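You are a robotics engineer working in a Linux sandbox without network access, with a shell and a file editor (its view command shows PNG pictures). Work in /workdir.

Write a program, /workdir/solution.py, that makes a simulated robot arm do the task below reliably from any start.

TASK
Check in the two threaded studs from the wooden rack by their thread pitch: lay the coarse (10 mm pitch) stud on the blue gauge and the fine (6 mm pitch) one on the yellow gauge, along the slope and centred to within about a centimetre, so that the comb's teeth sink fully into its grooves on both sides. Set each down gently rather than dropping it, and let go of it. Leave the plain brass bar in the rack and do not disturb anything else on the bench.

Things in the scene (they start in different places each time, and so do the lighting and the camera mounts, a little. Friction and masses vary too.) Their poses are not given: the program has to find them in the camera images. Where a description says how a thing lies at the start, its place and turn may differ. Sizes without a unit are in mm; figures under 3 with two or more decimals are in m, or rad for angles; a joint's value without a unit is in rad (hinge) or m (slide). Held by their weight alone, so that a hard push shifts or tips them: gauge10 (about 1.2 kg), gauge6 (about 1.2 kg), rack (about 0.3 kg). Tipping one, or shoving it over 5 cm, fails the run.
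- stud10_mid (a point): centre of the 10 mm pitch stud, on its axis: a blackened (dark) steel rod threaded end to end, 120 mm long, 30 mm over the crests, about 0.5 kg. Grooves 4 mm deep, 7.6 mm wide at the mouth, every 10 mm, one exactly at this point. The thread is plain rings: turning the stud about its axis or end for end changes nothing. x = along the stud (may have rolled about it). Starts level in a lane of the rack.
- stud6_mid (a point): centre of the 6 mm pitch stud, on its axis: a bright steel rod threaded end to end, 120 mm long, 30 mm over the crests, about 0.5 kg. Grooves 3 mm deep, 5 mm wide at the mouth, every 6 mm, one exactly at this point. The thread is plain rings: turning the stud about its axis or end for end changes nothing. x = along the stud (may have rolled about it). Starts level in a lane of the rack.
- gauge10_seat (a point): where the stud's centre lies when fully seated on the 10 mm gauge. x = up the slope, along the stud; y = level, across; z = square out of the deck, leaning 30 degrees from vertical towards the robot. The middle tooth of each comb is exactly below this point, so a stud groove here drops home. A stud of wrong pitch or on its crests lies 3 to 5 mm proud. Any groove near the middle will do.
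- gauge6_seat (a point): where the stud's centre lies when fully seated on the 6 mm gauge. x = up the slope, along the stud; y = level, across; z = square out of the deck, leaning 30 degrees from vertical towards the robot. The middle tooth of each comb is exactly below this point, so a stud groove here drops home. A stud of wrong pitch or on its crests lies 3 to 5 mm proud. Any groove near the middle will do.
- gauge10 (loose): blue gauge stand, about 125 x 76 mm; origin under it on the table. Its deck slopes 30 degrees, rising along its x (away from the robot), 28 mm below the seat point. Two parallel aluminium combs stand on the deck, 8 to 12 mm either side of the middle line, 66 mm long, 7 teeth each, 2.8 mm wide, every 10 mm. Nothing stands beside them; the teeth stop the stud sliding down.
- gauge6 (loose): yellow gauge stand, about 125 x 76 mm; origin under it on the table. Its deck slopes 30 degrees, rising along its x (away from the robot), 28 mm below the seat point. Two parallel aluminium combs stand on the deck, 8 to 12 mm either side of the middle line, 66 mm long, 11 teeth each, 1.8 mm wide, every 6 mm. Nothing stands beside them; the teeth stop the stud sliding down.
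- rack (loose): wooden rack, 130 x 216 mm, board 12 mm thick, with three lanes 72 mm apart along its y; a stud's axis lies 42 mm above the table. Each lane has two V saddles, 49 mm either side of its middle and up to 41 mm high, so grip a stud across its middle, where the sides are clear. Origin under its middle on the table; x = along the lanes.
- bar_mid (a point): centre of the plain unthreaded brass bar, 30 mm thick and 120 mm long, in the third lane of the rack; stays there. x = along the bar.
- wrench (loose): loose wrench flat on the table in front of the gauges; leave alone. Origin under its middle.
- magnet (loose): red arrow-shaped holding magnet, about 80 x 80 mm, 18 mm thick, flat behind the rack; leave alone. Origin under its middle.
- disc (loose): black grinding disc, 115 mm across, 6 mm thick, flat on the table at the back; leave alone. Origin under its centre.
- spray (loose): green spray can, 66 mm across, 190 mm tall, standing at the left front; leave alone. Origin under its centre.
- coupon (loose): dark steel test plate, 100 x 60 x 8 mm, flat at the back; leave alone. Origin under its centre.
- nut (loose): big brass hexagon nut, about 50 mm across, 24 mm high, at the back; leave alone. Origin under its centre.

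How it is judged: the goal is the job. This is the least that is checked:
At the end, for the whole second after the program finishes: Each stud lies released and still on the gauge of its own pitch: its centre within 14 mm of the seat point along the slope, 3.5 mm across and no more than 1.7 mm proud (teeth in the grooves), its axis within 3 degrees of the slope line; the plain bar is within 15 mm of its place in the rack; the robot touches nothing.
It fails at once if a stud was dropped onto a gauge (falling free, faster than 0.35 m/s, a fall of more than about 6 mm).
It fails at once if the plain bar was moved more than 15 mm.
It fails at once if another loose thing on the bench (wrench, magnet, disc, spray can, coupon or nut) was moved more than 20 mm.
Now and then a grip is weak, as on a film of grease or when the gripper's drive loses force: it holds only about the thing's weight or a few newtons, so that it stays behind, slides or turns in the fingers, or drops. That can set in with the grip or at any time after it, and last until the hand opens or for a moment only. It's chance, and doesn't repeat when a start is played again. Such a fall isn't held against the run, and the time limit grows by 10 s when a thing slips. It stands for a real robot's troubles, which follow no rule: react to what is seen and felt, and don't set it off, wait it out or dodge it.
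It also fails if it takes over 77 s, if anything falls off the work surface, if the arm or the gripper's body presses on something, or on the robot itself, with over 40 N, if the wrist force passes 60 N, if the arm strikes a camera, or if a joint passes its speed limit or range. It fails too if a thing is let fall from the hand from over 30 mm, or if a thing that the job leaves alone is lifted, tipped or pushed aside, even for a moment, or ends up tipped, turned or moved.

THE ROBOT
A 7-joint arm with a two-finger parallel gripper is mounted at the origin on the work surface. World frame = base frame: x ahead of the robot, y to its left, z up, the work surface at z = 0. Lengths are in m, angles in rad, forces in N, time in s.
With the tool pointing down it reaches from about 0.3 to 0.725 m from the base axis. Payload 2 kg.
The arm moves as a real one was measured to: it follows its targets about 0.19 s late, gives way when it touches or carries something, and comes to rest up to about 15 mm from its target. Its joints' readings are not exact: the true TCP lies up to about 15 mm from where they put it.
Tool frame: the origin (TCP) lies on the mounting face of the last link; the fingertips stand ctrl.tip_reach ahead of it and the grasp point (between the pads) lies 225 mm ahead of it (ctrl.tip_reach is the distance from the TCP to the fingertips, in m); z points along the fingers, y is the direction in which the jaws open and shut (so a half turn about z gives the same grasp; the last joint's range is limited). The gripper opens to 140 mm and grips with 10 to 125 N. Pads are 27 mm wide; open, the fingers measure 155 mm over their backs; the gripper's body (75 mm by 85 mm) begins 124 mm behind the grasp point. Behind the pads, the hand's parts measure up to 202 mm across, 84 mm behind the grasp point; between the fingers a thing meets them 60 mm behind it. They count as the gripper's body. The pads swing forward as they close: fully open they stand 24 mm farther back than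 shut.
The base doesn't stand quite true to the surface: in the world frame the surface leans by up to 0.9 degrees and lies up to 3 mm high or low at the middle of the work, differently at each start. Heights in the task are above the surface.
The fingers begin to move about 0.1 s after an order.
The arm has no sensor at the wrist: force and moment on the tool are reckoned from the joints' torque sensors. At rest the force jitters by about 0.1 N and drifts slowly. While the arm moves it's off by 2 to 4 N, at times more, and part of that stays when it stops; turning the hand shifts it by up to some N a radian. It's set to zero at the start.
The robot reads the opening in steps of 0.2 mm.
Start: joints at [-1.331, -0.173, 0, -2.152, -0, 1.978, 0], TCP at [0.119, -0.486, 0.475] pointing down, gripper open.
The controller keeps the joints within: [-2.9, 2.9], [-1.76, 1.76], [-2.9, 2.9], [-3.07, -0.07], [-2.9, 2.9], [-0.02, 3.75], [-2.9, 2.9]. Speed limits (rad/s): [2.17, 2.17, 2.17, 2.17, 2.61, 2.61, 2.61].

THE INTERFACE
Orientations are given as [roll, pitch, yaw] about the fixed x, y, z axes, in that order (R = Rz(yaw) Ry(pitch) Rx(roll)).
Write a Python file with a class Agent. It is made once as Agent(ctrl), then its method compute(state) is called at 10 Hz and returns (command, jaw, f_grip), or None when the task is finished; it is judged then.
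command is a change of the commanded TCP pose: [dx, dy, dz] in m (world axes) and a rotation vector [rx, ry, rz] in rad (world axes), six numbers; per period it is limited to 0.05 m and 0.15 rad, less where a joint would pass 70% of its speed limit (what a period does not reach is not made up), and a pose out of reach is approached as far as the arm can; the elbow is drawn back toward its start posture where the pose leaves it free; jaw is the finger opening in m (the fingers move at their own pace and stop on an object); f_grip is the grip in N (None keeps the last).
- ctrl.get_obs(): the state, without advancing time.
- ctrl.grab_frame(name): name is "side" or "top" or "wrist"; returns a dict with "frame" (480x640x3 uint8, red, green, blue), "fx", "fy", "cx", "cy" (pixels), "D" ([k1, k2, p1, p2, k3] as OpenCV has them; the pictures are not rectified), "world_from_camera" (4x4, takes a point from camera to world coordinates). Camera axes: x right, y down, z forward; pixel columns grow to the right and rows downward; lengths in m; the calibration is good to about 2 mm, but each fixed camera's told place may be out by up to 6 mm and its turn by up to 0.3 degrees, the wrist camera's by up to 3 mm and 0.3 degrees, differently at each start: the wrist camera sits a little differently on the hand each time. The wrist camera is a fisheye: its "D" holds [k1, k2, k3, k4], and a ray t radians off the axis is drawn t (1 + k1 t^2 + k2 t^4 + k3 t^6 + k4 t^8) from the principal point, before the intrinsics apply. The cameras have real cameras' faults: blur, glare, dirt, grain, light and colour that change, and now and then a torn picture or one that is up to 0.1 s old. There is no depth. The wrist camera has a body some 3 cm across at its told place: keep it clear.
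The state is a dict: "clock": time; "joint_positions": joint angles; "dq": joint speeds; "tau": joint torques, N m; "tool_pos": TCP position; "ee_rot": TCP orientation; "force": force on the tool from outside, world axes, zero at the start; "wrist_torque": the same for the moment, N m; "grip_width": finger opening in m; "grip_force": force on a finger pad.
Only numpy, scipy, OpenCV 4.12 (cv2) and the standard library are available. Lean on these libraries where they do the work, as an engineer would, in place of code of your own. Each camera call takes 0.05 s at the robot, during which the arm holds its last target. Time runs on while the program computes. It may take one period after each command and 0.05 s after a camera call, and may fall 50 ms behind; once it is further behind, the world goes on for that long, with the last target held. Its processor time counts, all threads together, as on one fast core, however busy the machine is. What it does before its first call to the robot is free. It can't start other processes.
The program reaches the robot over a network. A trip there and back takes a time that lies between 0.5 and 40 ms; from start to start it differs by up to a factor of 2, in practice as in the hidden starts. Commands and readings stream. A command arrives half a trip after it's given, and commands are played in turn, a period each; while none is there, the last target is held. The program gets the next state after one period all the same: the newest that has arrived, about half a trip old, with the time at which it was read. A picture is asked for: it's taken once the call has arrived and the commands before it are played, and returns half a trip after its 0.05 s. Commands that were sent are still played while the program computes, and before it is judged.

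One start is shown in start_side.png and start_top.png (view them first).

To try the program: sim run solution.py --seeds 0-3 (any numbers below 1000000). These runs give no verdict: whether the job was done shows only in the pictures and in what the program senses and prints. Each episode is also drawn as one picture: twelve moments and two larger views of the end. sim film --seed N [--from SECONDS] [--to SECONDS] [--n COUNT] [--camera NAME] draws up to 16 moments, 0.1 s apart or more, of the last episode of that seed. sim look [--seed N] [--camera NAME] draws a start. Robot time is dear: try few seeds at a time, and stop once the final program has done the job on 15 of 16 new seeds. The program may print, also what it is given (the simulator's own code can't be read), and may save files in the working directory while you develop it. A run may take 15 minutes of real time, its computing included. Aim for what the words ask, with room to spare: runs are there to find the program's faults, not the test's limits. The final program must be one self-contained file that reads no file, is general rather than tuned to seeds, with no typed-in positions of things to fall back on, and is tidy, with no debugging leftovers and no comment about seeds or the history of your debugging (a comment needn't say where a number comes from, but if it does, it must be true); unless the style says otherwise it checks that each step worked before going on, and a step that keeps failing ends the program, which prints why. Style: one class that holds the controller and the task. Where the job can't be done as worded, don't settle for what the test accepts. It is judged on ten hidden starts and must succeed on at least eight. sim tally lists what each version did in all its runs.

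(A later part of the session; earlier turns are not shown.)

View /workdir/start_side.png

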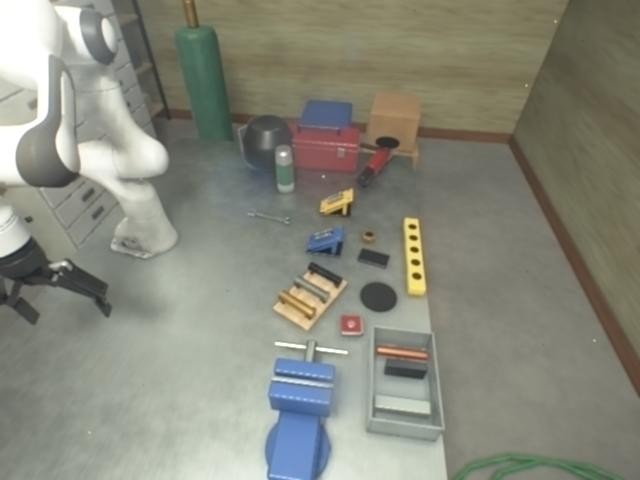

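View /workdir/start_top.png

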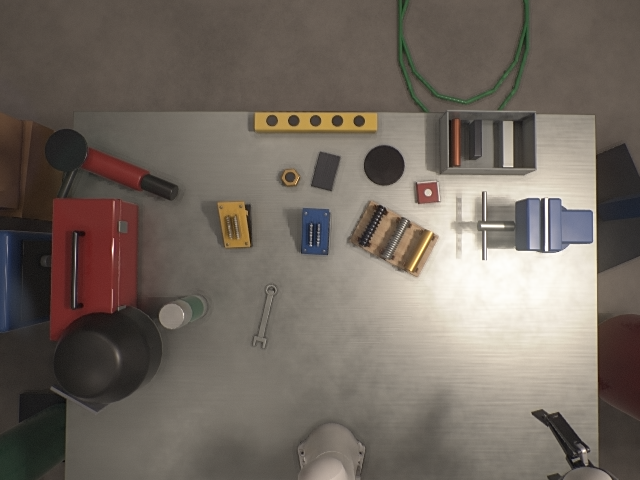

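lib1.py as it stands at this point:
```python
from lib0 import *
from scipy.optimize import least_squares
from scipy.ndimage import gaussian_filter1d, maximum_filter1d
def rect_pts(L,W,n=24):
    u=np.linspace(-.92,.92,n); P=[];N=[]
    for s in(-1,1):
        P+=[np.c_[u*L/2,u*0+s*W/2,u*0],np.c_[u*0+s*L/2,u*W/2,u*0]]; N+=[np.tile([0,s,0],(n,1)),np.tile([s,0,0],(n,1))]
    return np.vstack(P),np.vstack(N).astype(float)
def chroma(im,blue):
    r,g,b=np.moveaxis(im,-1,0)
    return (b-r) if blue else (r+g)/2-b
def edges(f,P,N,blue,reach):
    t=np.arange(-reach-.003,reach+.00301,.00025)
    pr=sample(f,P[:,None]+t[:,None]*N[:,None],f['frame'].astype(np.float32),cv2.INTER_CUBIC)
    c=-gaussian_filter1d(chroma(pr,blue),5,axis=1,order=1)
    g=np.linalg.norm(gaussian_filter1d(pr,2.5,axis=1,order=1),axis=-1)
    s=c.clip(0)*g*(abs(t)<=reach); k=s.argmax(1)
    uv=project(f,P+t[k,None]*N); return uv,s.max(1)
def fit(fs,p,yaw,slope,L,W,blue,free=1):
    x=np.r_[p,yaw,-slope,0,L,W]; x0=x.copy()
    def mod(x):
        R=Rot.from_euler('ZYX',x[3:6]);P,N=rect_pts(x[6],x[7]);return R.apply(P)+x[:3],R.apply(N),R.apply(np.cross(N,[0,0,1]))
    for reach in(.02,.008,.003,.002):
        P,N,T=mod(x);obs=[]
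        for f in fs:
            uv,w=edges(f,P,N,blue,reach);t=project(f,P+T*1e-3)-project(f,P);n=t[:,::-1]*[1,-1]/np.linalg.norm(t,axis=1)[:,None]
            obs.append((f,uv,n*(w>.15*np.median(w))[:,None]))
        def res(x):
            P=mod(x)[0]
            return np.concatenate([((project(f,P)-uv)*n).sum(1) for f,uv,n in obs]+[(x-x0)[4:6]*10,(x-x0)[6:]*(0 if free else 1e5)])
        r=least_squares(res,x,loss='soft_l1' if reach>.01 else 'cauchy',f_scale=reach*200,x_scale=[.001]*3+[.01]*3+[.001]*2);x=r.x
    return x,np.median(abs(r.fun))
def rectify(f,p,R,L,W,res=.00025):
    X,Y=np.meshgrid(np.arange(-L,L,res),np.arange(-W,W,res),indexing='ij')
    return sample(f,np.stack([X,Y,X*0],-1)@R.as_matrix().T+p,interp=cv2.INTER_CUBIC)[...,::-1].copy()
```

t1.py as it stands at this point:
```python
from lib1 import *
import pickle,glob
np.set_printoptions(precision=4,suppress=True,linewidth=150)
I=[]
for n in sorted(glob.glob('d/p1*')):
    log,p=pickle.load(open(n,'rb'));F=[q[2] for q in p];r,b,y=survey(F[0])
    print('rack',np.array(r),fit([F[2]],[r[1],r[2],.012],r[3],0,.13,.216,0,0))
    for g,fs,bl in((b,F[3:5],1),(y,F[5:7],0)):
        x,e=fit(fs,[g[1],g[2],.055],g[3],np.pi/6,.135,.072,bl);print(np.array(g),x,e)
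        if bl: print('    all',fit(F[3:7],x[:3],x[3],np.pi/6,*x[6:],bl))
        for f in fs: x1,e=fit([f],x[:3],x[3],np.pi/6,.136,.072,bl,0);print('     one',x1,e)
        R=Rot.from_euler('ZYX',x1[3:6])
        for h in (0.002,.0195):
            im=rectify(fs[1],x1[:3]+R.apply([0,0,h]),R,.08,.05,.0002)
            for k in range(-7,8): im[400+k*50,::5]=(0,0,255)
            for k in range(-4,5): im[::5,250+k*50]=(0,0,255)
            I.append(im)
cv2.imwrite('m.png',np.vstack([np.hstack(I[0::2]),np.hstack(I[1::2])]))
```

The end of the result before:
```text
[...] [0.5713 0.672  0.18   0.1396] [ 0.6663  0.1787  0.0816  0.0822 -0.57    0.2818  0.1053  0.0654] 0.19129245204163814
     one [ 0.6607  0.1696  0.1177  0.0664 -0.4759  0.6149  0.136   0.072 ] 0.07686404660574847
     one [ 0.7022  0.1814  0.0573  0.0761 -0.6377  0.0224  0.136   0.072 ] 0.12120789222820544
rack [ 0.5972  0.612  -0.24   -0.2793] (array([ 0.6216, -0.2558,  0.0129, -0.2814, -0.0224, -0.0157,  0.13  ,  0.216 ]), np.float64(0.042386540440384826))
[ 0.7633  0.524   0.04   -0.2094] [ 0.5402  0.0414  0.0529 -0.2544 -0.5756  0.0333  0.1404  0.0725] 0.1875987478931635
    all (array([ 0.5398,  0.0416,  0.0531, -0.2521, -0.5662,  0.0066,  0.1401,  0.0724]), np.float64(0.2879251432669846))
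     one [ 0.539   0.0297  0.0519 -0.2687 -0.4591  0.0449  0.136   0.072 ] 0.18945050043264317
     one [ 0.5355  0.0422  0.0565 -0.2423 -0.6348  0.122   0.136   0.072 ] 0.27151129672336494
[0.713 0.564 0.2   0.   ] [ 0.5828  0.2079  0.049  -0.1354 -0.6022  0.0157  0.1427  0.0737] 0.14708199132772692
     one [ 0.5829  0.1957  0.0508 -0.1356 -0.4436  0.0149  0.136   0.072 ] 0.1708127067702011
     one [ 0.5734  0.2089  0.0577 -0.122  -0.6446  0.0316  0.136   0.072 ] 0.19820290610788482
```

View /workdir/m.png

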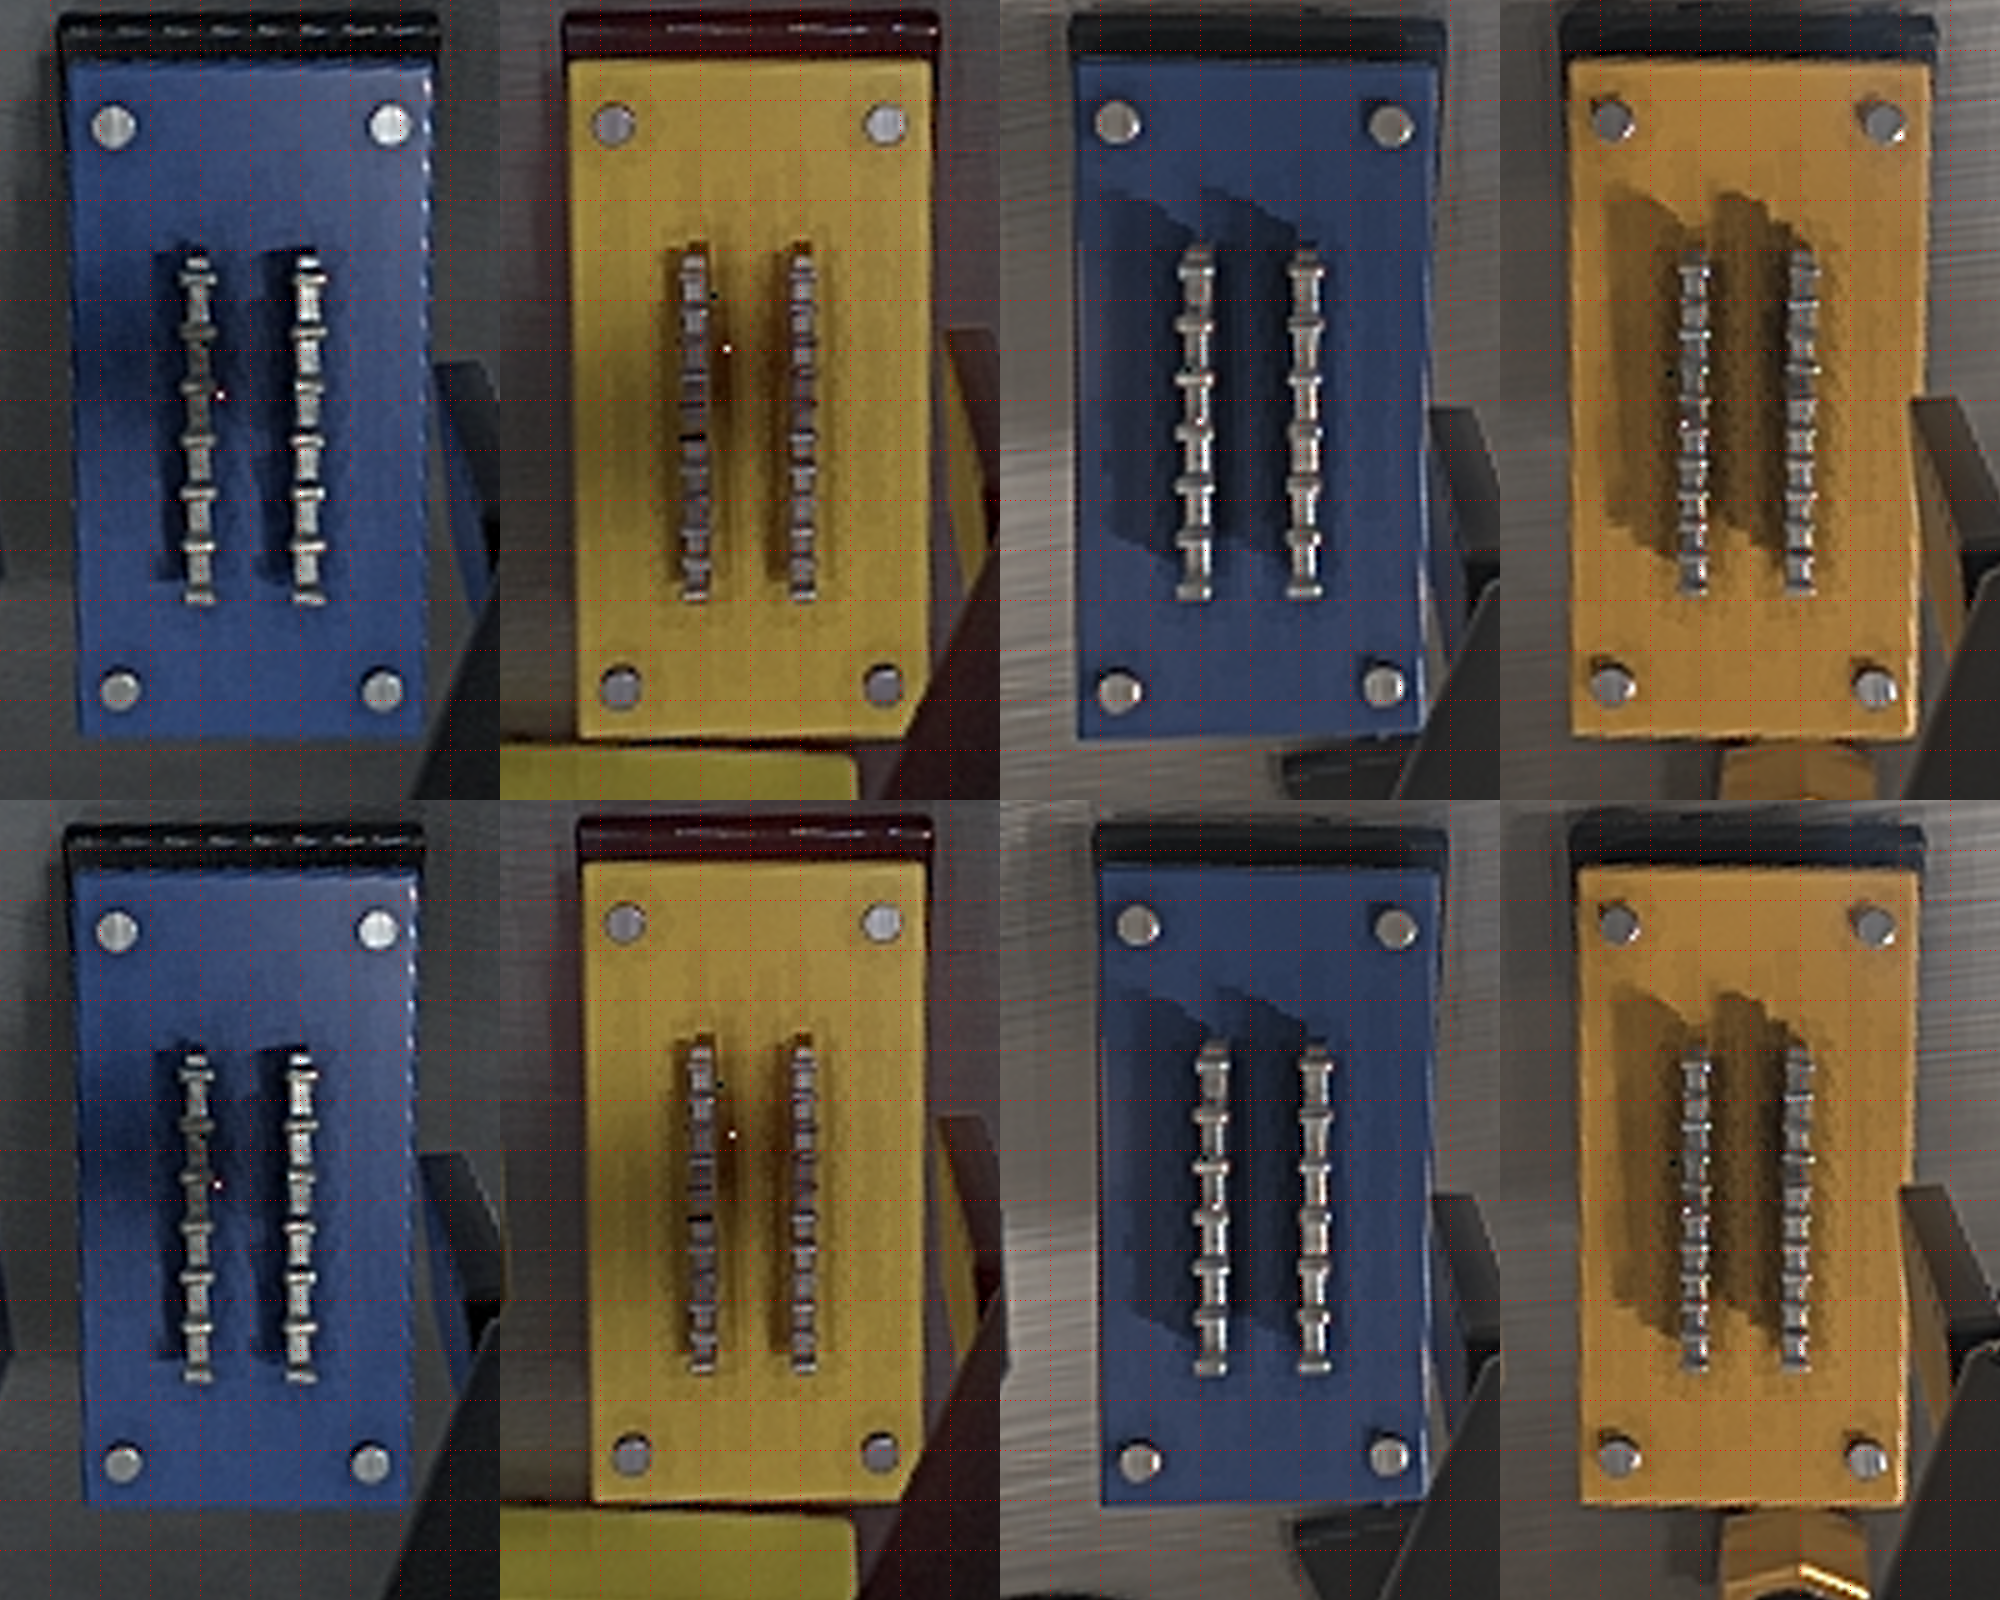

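```bash
cd /workdir; sed -i 's/(x-x0)\[4:6\]\*10,/np.repeat((x-x0)[4:6],100)*15,/; s/(x-x0)\[6:\]\*(0 if free else 1e5)/(x-x0)[6:]*0.01/; s/rect_pts(x\[6\],x\[7\])/(rect_pts(x[6],x[7]) if free==1 else rect_pts(L,x[7]) if free else rect_pts(L,W))/; s/np.median(abs(r.fun))/np.median(abs(r.fun[:-202]))/' lib1.py
sed -i 's/.136,.072,bl,0)/.14,.07,bl,2)/; s/,.135,.072,bl/,.14,.07,bl/; s/\[g\[1\],g\[2\],.055\]/[g[1]+.012,g[2],.055]/' t1.py; python3 t1.py
```

View /workdir/m.png

```text
rack [ 0.6573  0.564  -0.112   0.0698] (array([ 0.5866, -0.1162, -0.0515,  0.0934, -0.0006,  0.0001,  0.13  ,  0.216 ]), np.float64(0.02470191095113428))
[0.6314 0.548  0.3    0.4189] [ 0.5677  0.3055  0.0583  0.274  -0.5313  0.0004  0.1393  0.0703] 0.2565859668878393
    all (array([ 0.5694,  0.2993,  0.0547,  0.2724, -0.5213, -0.0015,  0.1359,  0.0581]), np.float64(0.1644744358023149))
     one [ 0.5735  0.3005  0.0479  0.2592 -0.5237  0.0001  0.14    0.0591] 0.13346455821918474
     one [ 0.5678  0.3055  0.0583  0.2755 -0.5238  0.0004  0.14    0.0702] 0.19418193124772648
[0.5713 0.672  0.18   0.1396] [ 0.7017  0.1817  0.06    0.0777 -0.5286  0.0006  0.1386  0.0708] 0.10085578663740173
     one [ 0.7082  0.1687  0.0473  0.0715 -0.5237 -0.0003  0.14    0.072 ] 0.022615605498500377
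     one [ 0.7034  0.1818  0.0585  0.0773 -0.524   0.0006  0.14    0.0712] 0.013563323500498497
rack [ 0.5972  0.612  -0.24   -0.2793] (array([ 0.6214, -0.2563,  0.0133, -0.2804, -0.0024, -0.0003,  0.13  ,  0.216 ]), np.float64(0.019567020301781937))
[ 0.7633  0.524   0.04   -0.2094] [ 0.5391  0.0419  0.0549 -0.2554 -0.5289  0.0004  0.1403  0.0719] 0.24815777984188941
    all (array([ 0.5413,  0.0412,  0.0494, -0.2568, -0.5209, -0.0009,  0.1393,  0.0735]), np.float64(0.26229332483171947))
     one [ 0.5407  0.0355  0.0476 -0.2597 -0.5237  0.0001  0.14    0.0592] 0.11060518754872528
     one [ 0.5376  0.0422  0.0566 -0.2558 -0.5233  0.0011  0.14    0.0712] 0.2095017599544028
[0.713 0.564 0.2   0.   ] [ 0.5804  0.208   0.0532 -0.1288 -0.5288  0.0011  0.1425  0.0726] 0.1921930917858234
     one [ 0.5828  0.1957  0.0469 -0.1327 -0.5236 -0.      0.14    0.0722] 0.16145231666023008
     one [ 0.5757  0.2083  0.058  -0.1284 -0.5239  0.0011  0.14    0.0711] 0.19979363903037814
```

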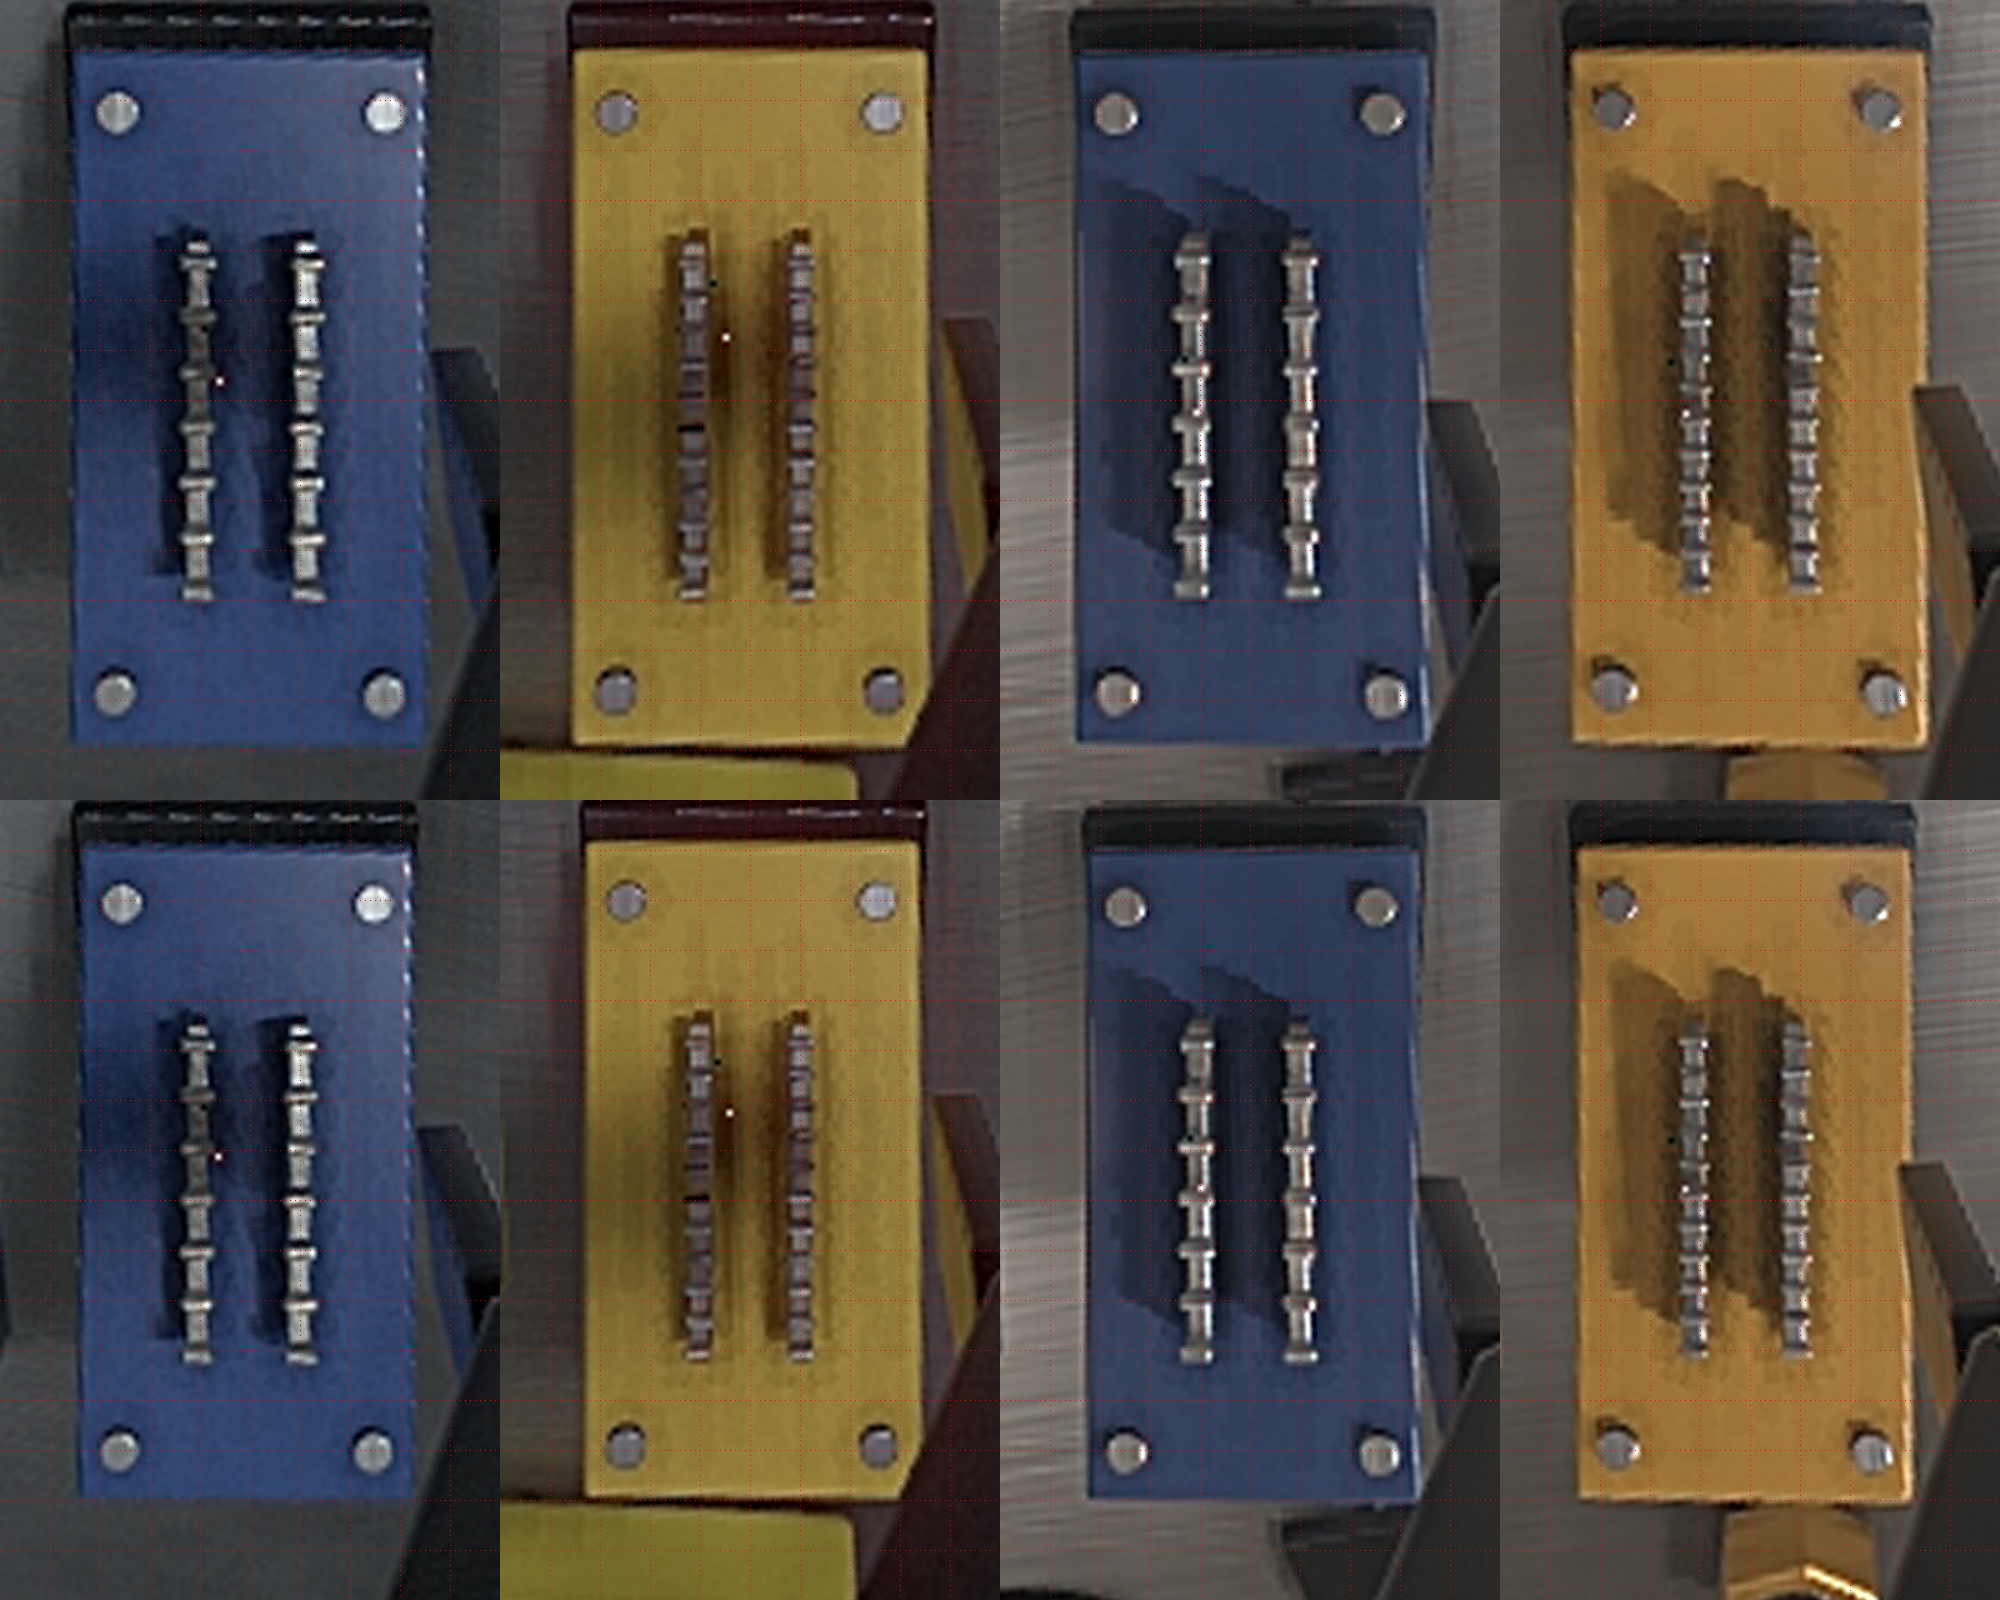

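```bash
cd /workdir; cat > t2.py <<'E'
from lib1 import *
import pickle,glob
I=[]
for n in sorted(glob.glob('d/p1*')):
    log,p=pickle.load(open(n,'rb'));F=[q[2] for q in p];r,b,y=survey(F[0])
    I.append(np.hstack([rectify(F[k],[r[1]+.01,r[2]-.015,.042],Rot.from_euler('z',r[3]),.085,.12) for k in (2,7)]))
cv2.imwrite('m.png',(255*(np.vstack(I)/255)**.7).astype(np.uint8))
E
python3 t2.py
```

View /workdir/m.png

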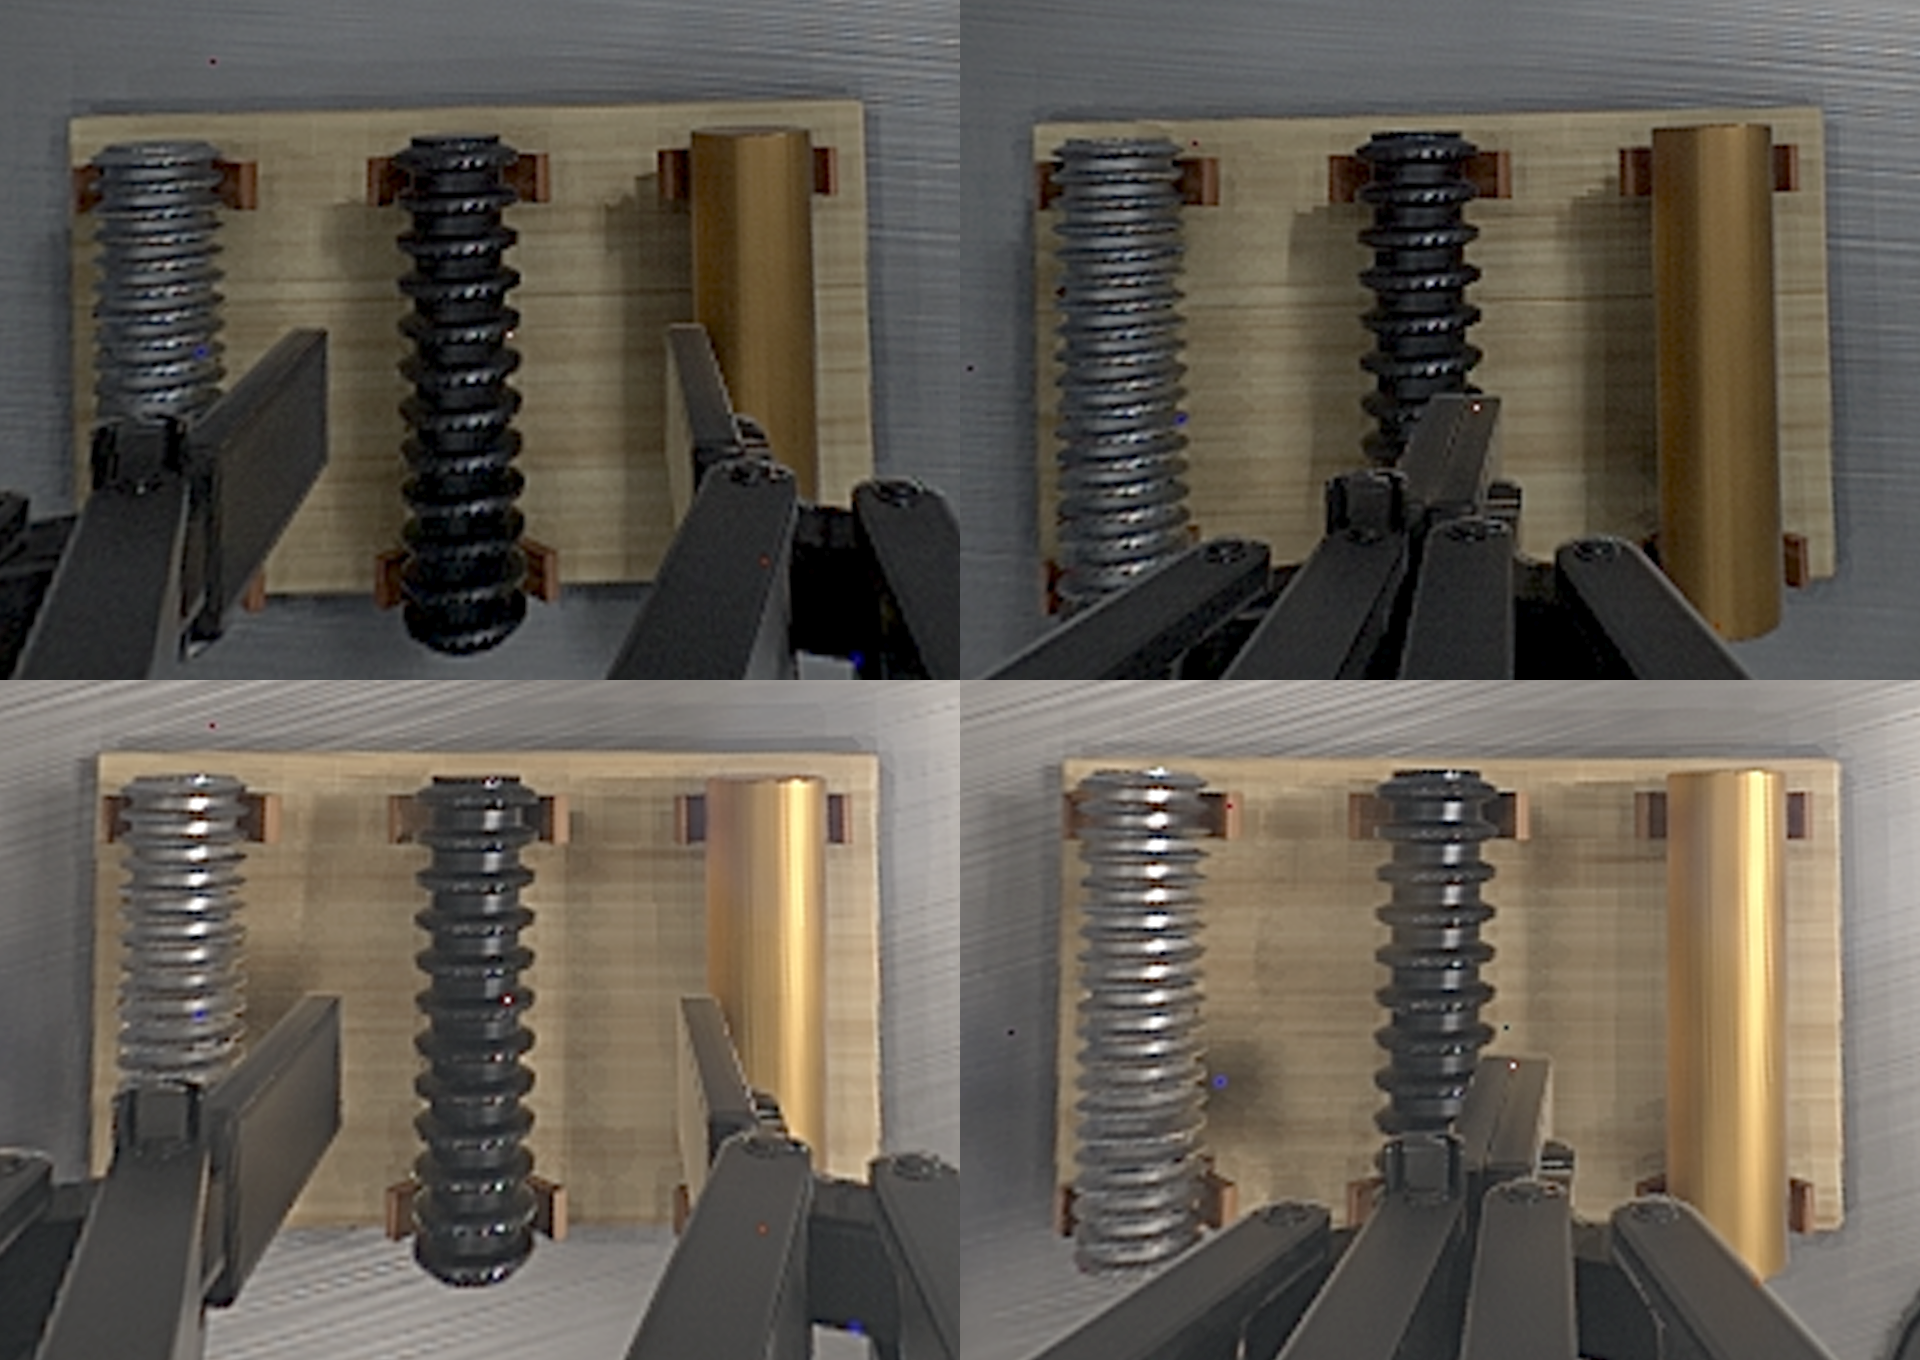

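```bash
cd /workdir; cat > t3.py <<'E'
from lib1 import *
import pickle,glob
np.set_printoptions(precision=2,suppress=True,linewidth=170,sign=' ',floatmode='fixed')
log,p=pickle.load(open(sorted(glob.glob('d/p1*'))[0],'rb'))
for st,cp,cr in log[20:55]+log[88:112]+log[200:]:
    R=Rot.from_euler('xyz',st['ee_rot']);q=st['tool_pos']+R.apply([0,0,.23])
    print('%.2f'%st['clock'],cp*1e3,q*1e3,np.degrees((R*Rot.from_rotvec(cr).inv()).as_rotvec()),st['force'],st['wrist_torque'],round(st['grip_width'],4),round(st['grip_force'],1))
for t,st,f in p[2:]:
    T=np.eye(4);T[:3,:3]=Rot.from_euler('xyz',st['ee_rot']).as_matrix();T[:3,3]=st['tool_pos'];C=np.linalg.inv(T)@f['world_from_camera'];print(t,C[:3,3]*1e3,Rot.from_matrix(C[:3,:3]).as_euler('xyz',degrees=True),st['joint_positions'])
E
python3 t3.py
```

```text
2.21 [ 564.00 -112.00  236.41] [ 543.78 -117.30  240.31] [ 0.15 -0.52 -3.76] [ 3.14  7.56 -0.16] [ 0.17 -0.20  0.59] 0.0661 0.0
2.31 [ 564.00 -112.00  221.69] [ 555.12 -109.99  238.77] [ 0.29 -0.65 -2.15] [ 1.58  8.01  0.06] [ 0.20 -0.17  0.60] 0.0661 0.0
2.41 [ 564.00 -112.00  200.87] [ 560.46 -106.73  236.49] [ 0.43 -0.58 -1.38] [ 2.20  9.23  0.43] [ 0.21 -0.20  0.73] 0.0661 0.0
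2.51 [ 564.00 -112.00  177.00] [ 560.02 -106.78  231.36] [ 0.57 -0.10 -1.14] [ 0.79  8.70  0.68] [ 0.16 -0.06  0.70] 0.0661 0.0
2.61 [ 564.00 -112.00  153.13] [ 560.03 -108.24  221.44] [ 0.67  0.20 -1.10] [ 1.72  8.03  1.76] [ 0.12 -0.13  0.67] 0.0661 0.0
2.71 [ 564.00 -112.00  132.31] [ 560.96 -109.64  203.76] [ 0.73  0.26 -1.01] [ 1.93  8.47  2.01] [ 0.11 -0.20  0.75] 0.0661 0.0
2.81 [ 564.00 -112.00  117.59] [ 561.19 -110.19  180.04] [ 0.81  0.39 -0.78] [ 2.57  7.51  1.69] [ 0.07 -0.26  0.66] 0.0661 0.0
2.91 [ 564.00 -112.00  112.00] [ 560.67 -110.08  154.65] [ 0.94  0.58 -0.48] [ 1.42  7.57 -0.04] [ 0.07 -0.18  0.65] 0.0661 0.0
3.01 [ 564.00 -112.00  112.00] [ 559.80 -109.67  132.12] [ 1.09  0.79 -0.21] [ 1.39  7.88  0.36] [ 0.06 -0.26  0.66] 0.0661 0.0
3.11 [ 564.00 -112.00  112.00] [ 559.00 -109.20  116.21] [ 1.23  0.99 -0.05] [ 1.77  7.51 -1.51] [ 0.09 -0.15  0.64] 0.0661 0.0
3.21 [ 564.00 -112.00  112.00] [ 558.85 -108.93  108.82] [ 1.29  1.10 -0.02] [ 2.62  7.23 -0.33] [ 0.06 -0.26  0.63] 0.0661 0.0
3.31 [ 564.00 -112.00  112.00] [ 559.40 -109.22  107.95] [ 1.19  1.04 -0.00] [ 1.68  7.56  0.74] [ 0.05 -0.20  0.65] 0.0661 0.0
3.41 [ 564.00 -112.00  112.00] [ 559.97 -109.33  107.82] [ 1.07  0.98  0.03] [ 1.43  7.87  1.01] [ 0.11 -0.22  0.65] 0.0661 0.0
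3.51 [ 564.00 -112.00  112.00] [ 560.13 -109.51  107.60] [ 0.97  0.98  0.06] [ 1.64  8.43  0.55] [ 0.12 -0.20  0.71] 0.0661 0.0
3.61 [ 564.00 -112.00  112.00] [ 560.13 -109.86  107.35] [ 0.87  0.99  0.06] [ 2.26  8.78  0.24] [ 0.13 -0.18  0.75] 0.0661 0.0
3.71 [ 567.91 -113.71  116.87] [ 560.09 -110.29  107.13] [ 1.53  2.03  0.12] [ 2.18  8.79 -0.41] [ 0.15 -0.14  0.74] 0.0661 0.0
3.81 [ 567.91 -113.71  116.87] [ 560.09 -110.73  106.94] [ 1.44  2.04  0.11] [ 1.53  9.53 -1.08] [ 0.20 -0.04  0.80] 0.0661 0.0
3.91 [ 567.91 -113.71  116.87] [ 562.26 -111.39  107.78] [ 1.26  1.68  0.12] [ 1.27  8.57  0.10] [ 0.13 -0.16  0.72] 0.0661 0.0
4.01 [ 567.91 -113.71  116.87] [ 564.56 -111.86  109.79] [ 1.05  1.26  0.17] [ 0.83  8.29 -0.50] [ 0.13 -0.06  0.68] 0.0661 0.0
4.11 [ 567.91 -113.71  116.87] [ 565.35 -112.08  111.49] [ 0.88  1.09  0.21] [ 1.57  9.09 -1.70] [ 0.19  0.05  0.75] 0.0661 0.0
4.21 [ 567.91 -113.71  116.87] [ 565.64 -112.35  112.37] [ 0.76  1.03  0.23] [ 1.37  8.32 -1.62] [ 0.18  0.04  0.70] 0.0661 0.0
4.31 [ 567.91 -113.71  116.87] [ 565.63 -112.70  112.51] [ 0.68  1.03  0.23] [ 1.28  8.66 -1.44] [ 0.19  0.04  0.72] 0.0661 0.0
4.41 [ 566.40 -112.61  116.51] [ 565.51 -113.10  112.36] [ 0.45  1.10  0.38] [ 0.72  8.82 -1.60] [ 0.20  0.05  0.73] 0.0661 0.0
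4.51 [ 566.40 -112.61  116.51] [ 565.41 -113.46  112.23] [ 0.38  1.12  0.37] [ 0.94  8.03 -1.83] [ 0.17  0.05  0.67] 0.0661 0.0
4.61 [ 566.40 -112.61  116.51] [ 565.33 -113.74  112.12] [ 0.31  1.14  0.36] [ 0.81  8.27 -1.42] [ 0.18  0.03  0.68] 0.0661 0.0
4.71 [ 566.40 -112.61  116.51] [ 565.28 -113.98  112.02] [ 0.25  1.16  0.36] [ 0.89  8.35 -1.55] [ 0.18  0.04  0.70] 0.0661 0.0
4.81 [ 566.40 -112.61  116.51] [ 565.24 -114.21  111.94] [ 0.19  1.18  0.36] [ 1.12  8.68 -0.95] [ 0.19 -0.02  0.72] 0.0661 0.0
4.91 [ 566.40 -112.61  116.51] [ 565.20 -114.45  111.89] [ 0.13  1.19  0.36] [ 1.09  8.32 -0.58] [ 0.18 -0.05  0.70] 0.0661 0.0
5.01 [ 566.40 -112.61  116.51] [ 565.17 -114.67  111.89] [ 0.07  1.20  0.36] [ 1.22  8.06 -0.62] [ 0.18 -0.06  0.68] 0.0661 0.0
5.11 [ 566.40 -112.61  122.75] [ 565.13 -114.90  111.89] [ 0.01  1.21  0.36] [ 1.34  8.37 -0.16] [ 0.18 -0.09  0.71] 0.0661 0.0
5.28 [ 566.40 -112.61  137.63] [ 565.10 -115.20  111.93] [-0.07  1.22  0.36] [ 1.65  8.93  0.00] [ 0.19 -0.10  0.75] 0.0661 0.0
5.38 [ 566.40 -112.61  155.39] [ 565.44 -115.45  112.93] [-0.14  1.13  0.36] [ 1.38  8.61 -0.37] [ 0.19 -0.11  0.73] 0.0661 0.0
5.47 [ 566.40 -112.61  170.27] [ 567.17 -116.04  117.62] [-0.28  0.69  0.30] [ 1.24  7.61 -1.90] [ 0.16 -0.00  0.63] 0.0661 0.0
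5.58 [ 566.40 -112.61  176.51] [ 569.15 -116.72  128.44] [-0.44  0.18  0.18] [ 1.77  7.31 -1.36] [ 0.15 -0.04  0.62] 0.0661 0.0
5.67 [ 566.24 -108.93  176.81] [ 569.97 -117.15  144.62] [-0.58 -0.09 -0.16] [ 1.95  8.70 -0.70] [ 0.19 -0.03  0.75] 0.0661 0.0
9.13 [ 514.16  284.94  135.26] [ 537.26  297.20  152.16] [-4.04  9.32  0.57] [-0.08  8.28  3.04] [-0.23  0.26  0.70] 0.0661 0.0
9.23 [ 512.18  284.05  130.87] [ 530.76  293.32  142.43] [-3.33  7.77  0.42] [-0.08  9.22  1.61] [-0.37  0.50  0.82] 0.0661 0.0
9.33 [ 511.46  283.73  129.28] [ 524.60  288.99  133.69] [-2.56  5.56  0.30] [-1.07  8.77  2.25] [-0.49  0.52  0.81] 0.0661 0.0
9.43 [ 511.46  283.73  129.28] [ 518.22  286.64  126.48] [-1.75  3.46  0.29] [-1.15  7.42  1.67] [-0.51  0.66  0.68] 0.0661 0.0
9.53 [ 511.46  283.73  129.28] [ 512.61  285.59  121.35] [-1.16  2.25  0.32] [-2.02  8.98  2.09] [-0.53  0.71  0.82] 0.0661 0.0
9.63 [ 511.46  283.73  129.28] [ 509.73  284.49  119.08] [-0.86  1.75  0.28] [-1.73  8.67  2.65] [-0.56  0.64  0.78] 0.0661 0.0
9.73 [ 511.46  283.73  129.28] [ 509.41  284.15  119.57] [-0.75  1.53  0.24] [-1.01  9.08  3.18] [-0.57  0.59  0.80] 0.0661 0.0
9.83 [ 511.46  283.73  129.28] [ 510.00  284.25  121.09] [-0.70  1.36  0.21] [-2.31  8.33  2.43] [-0.52  0.63  0.74] 0.0661 0.0
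9.93 [ 511.46  283.73  129.28] [ 510.55  284.09  122.23] [-0.68  1.24  0.19] [-2.92  8.41  1.55] [-0.54  0.68  0.77] 0.0661 0.0
10.03 [ 511.46  283.73  129.28] [ 510.96  283.66  122.71] [-0.68  1.18  0.16] [-2.67  8.10  1.23] [-0.54  0.73  0.72] 0.0661 0.0
10.13 [ 511.65  284.34  135.82] [ 511.27  283.12  122.74] [-1.41  2.33  0.27] [-2.23  8.04  1.71] [-0.54  0.69  0.72] 0.0661 0.0
10.23 [ 511.65  284.34  135.82] [ 511.57  282.62  122.77] [-1.43  2.31  0.24] [-1.85  7.81  1.11] [-0.57  0.77  0.70] 0.0661 0.0
10.33 [ 511.65  284.34  135.82] [ 512.63  283.65  124.63] [-1.17  1.89  0.23] [-1.77  7.96  1.28] [-0.54  0.71  0.71] 0.0661 0.0
10.43 [ 511.65  284.34  135.82] [ 512.79  284.68  126.98] [-0.88  1.45  0.19] [-1.61  7.98  2.00] [-0.55  0.73  0.71] 0.0661 0.0
10.53 [ 511.65  284.34  135.82] [ 512.28  284.66  128.30] [-0.80  1.28  0.16] [-1.30  8.99  1.78] [-0.57  0.75  0.79] 0.0661 0.0
10.63 [ 511.65  284.34  135.82] [ 511.99  284.32  129.01] [-0.79  1.20  0.13] [-0.88  8.66  1.18] [-0.58  0.78  0.76] 0.0661 0.0
10.73 [ 511.65  284.34  135.82] [ 511.95  283.95  129.27] [-0.79  1.17  0.11] [-0.71  8.44  1.28] [-0.59  0.79  0.73] 0.0661 0.0
10.83 [ 511.06  284.42  135.84] [ 512.04  283.66  129.26] [-0.90  1.16  0.06] [-0.53  8.59  1.45] [-0.57  0.79  0.75] 0.0661 0.0
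10.93 [ 511.06  284.42  135.84] [ 512.15  283.40  129.23] [-0.91  1.15  0.05] [-0.46  8.61  1.30] [-0.57  0.80  0.73] 0.0661 0.0
11.03 [ 511.06  284.42  135.84] [ 512.28  283.14  129.23] [-0.88  1.13  0.02] [-0.29  9.04  1.38] [-0.58  0.81  0.77] 0.0661 0.0
11.13 [ 511.06  284.42  135.84] [ 512.34  282.75  129.09] [-0.85  1.12 -0.02] [-0.46  8.95  0.87] [-0.59  0.84  0.79] 0.0661 0.0
11.23 [ 511.06  284.42  135.84] [ 512.36  282.45  128.96] [-0.84  1.13 -0.05] [-0.73  8.46  1.34] [-0.59  0.80  0.74] 0.0661 0.0
11.33 [ 511.06  284.42  135.84] [ 512.42  282.28  128.94] [-0.83  1.12 -0.07] [-0.64  8.45  1.31] [-0.57  0.79  0.73] 0.0661 0.0
11.43 [ 511.06  284.42  135.84] [ 512.50  282.17  128.95] [-0.83  1.12 -0.08] [-0.66  8.36  1.31] [-0.58  0.80  0.72] 0.0661 0.0
20.52 [ 565.29 -112.00  197.70] [ 562.27 -105.84  200.10] [-0.60 -1.77 -0.53] [ 2.72  7.84  1.29] [ 0.06 -0.17  0.71] 0.0661 0.0
20.62 [ 568.69 -112.00  186.38] [ 561.91 -111.97  199.43] [-0.67 -1.16 -0.63] [ 2.21  6.29  0.82] [ 0.05 -0.13  0.60] 0.0661 0.0
20.73 [ 573.49 -112.00  170.36] [ 562.54 -115.08  198.26] [-0.75 -0.91 -0.68] [ 1.39  6.57  2.32] [ 0.02 -0.27  0.60] 0.0457 0.0
20.82 [ 579.00 -112.00  152.00] [ 562.23 -115.21  194.28] [-0.76 -0.53 -0.64] [ 1.62  6.56  1.92] [ 0.08 -0.18  0.58] 0.0208 0.0
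20.93 [ 584.51 -112.00  133.64] [ 561.45 -113.56  185.84] [-0.65  0.15 -0.59] [ 0.98  7.95  1.91] [ 0.17 -0.10  0.68] 0.0004 0.0
21.02 [ 589.31 -112.00  117.63] [ 564.86 -112.44  172.80] [-0.61  0.42 -0.54] [ 1.70  7.35  2.08] [ 0.13 -0.20  0.62] 0.0 0.0
21.12 [ 592.71 -112.00  106.30] [ 570.18 -112.11  155.34] [-0.63  0.56 -0.51] [ 1.67  7.22  0.92] [ 0.14 -0.16  0.58] 0.0 0.0
21.23 [ 594.00 -112.00  102.00] [ 575.10 -112.21  135.70] [-0.69  0.73 -0.48] [ 1.85  7.53  0.86] [ 0.14 -0.28  0.65] 0.0 0.0
21.32 [ 594.00 -112.00  102.00] [ 578.63 -112.47  117.31] [-0.74  0.96 -0.47] [ 2.27  7.32  0.45] [ 0.14 -0.29  0.63] 0.0 0.0
21.43 [ 594.00 -112.00  102.00] [ 580.90 -112.86  103.92] [-0.79  1.20 -0.47] [ 1.96  7.67 -0.23] [ 0.15 -0.25  0.65] 0.0 0.0
21.52 [ 594.00 -112.00  102.00] [ 582.47 -113.26   97.55] [-0.81  1.33 -0.45] [ 2.38  8.18  0.03] [ 0.17 -0.27  0.70] 0.0 0.0
21.62 [ 594.00 -112.00  102.00] [ 583.76 -113.36   97.04] [-0.76  1.28 -0.46] [ 1.60  7.48  0.30] [ 0.16 -0.18  0.63] 0.0 0.0
21.73 [ 594.00 -112.00  102.00] [ 585.67 -113.58   98.53] [-0.71  1.06 -0.48] [ 1.29  7.86  0.00] [ 0.18 -0.13  0.66] 0.0 0.0
21.82 [ 594.00 -112.00  102.00] [ 586.94 -113.61   99.48] [-0.65  0.91 -0.49] [ 2.13  8.34  0.32] [ 0.16 -0.16  0.71] 0.0 0.0
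21.93 [ 594.00 -112.00  102.00] [ 587.36 -113.38   99.70] [-0.57  0.87 -0.50] [ 1.29  8.00  0.01] [ 0.18 -0.14  0.68] 0.0 0.0
22.02 [ 594.00 -112.00  102.00] [ 587.40 -113.03   99.59] [-0.49  0.86 -0.50] [ 1.54  7.66 -0.53] [ 0.18 -0.09  0.65] 0.0 0.0
rack [-70.67 -19.38  20.38] [-12.31   0.05 -90.02] [-0.34  0.19  0.15 -2.07 -0.05  2.26 -0.23]
gv [-70.66 -19.40  20.40] [-12.31   0.04 -90.02] [ 0.26  0.22  0.26 -1.78 -0.05  2.00  0.12]
g [-70.66 -19.37  20.38] [-12.31   0.05 -90.02] [ 0.31 -0.06  0.16 -2.62 -0.31  3.07  0.36]
gv [-70.67 -19.39  20.38] [-12.31   0.05 -90.02] [ 0.32  0.45 -0.07 -1.43  0.01  1.89  0.12]
g [-70.67 -19.38  20.38] [-12.31   0.05 -90.02] [ 0.37  0.12 -0.11 -2.38 -0.34  3.01  0.44]
rack2 [-70.67 -19.39  20.39] [-12.31   0.06 -90.02] [-0.04  0.27 -0.15 -1.98  0.04  2.24 -0.27]
```

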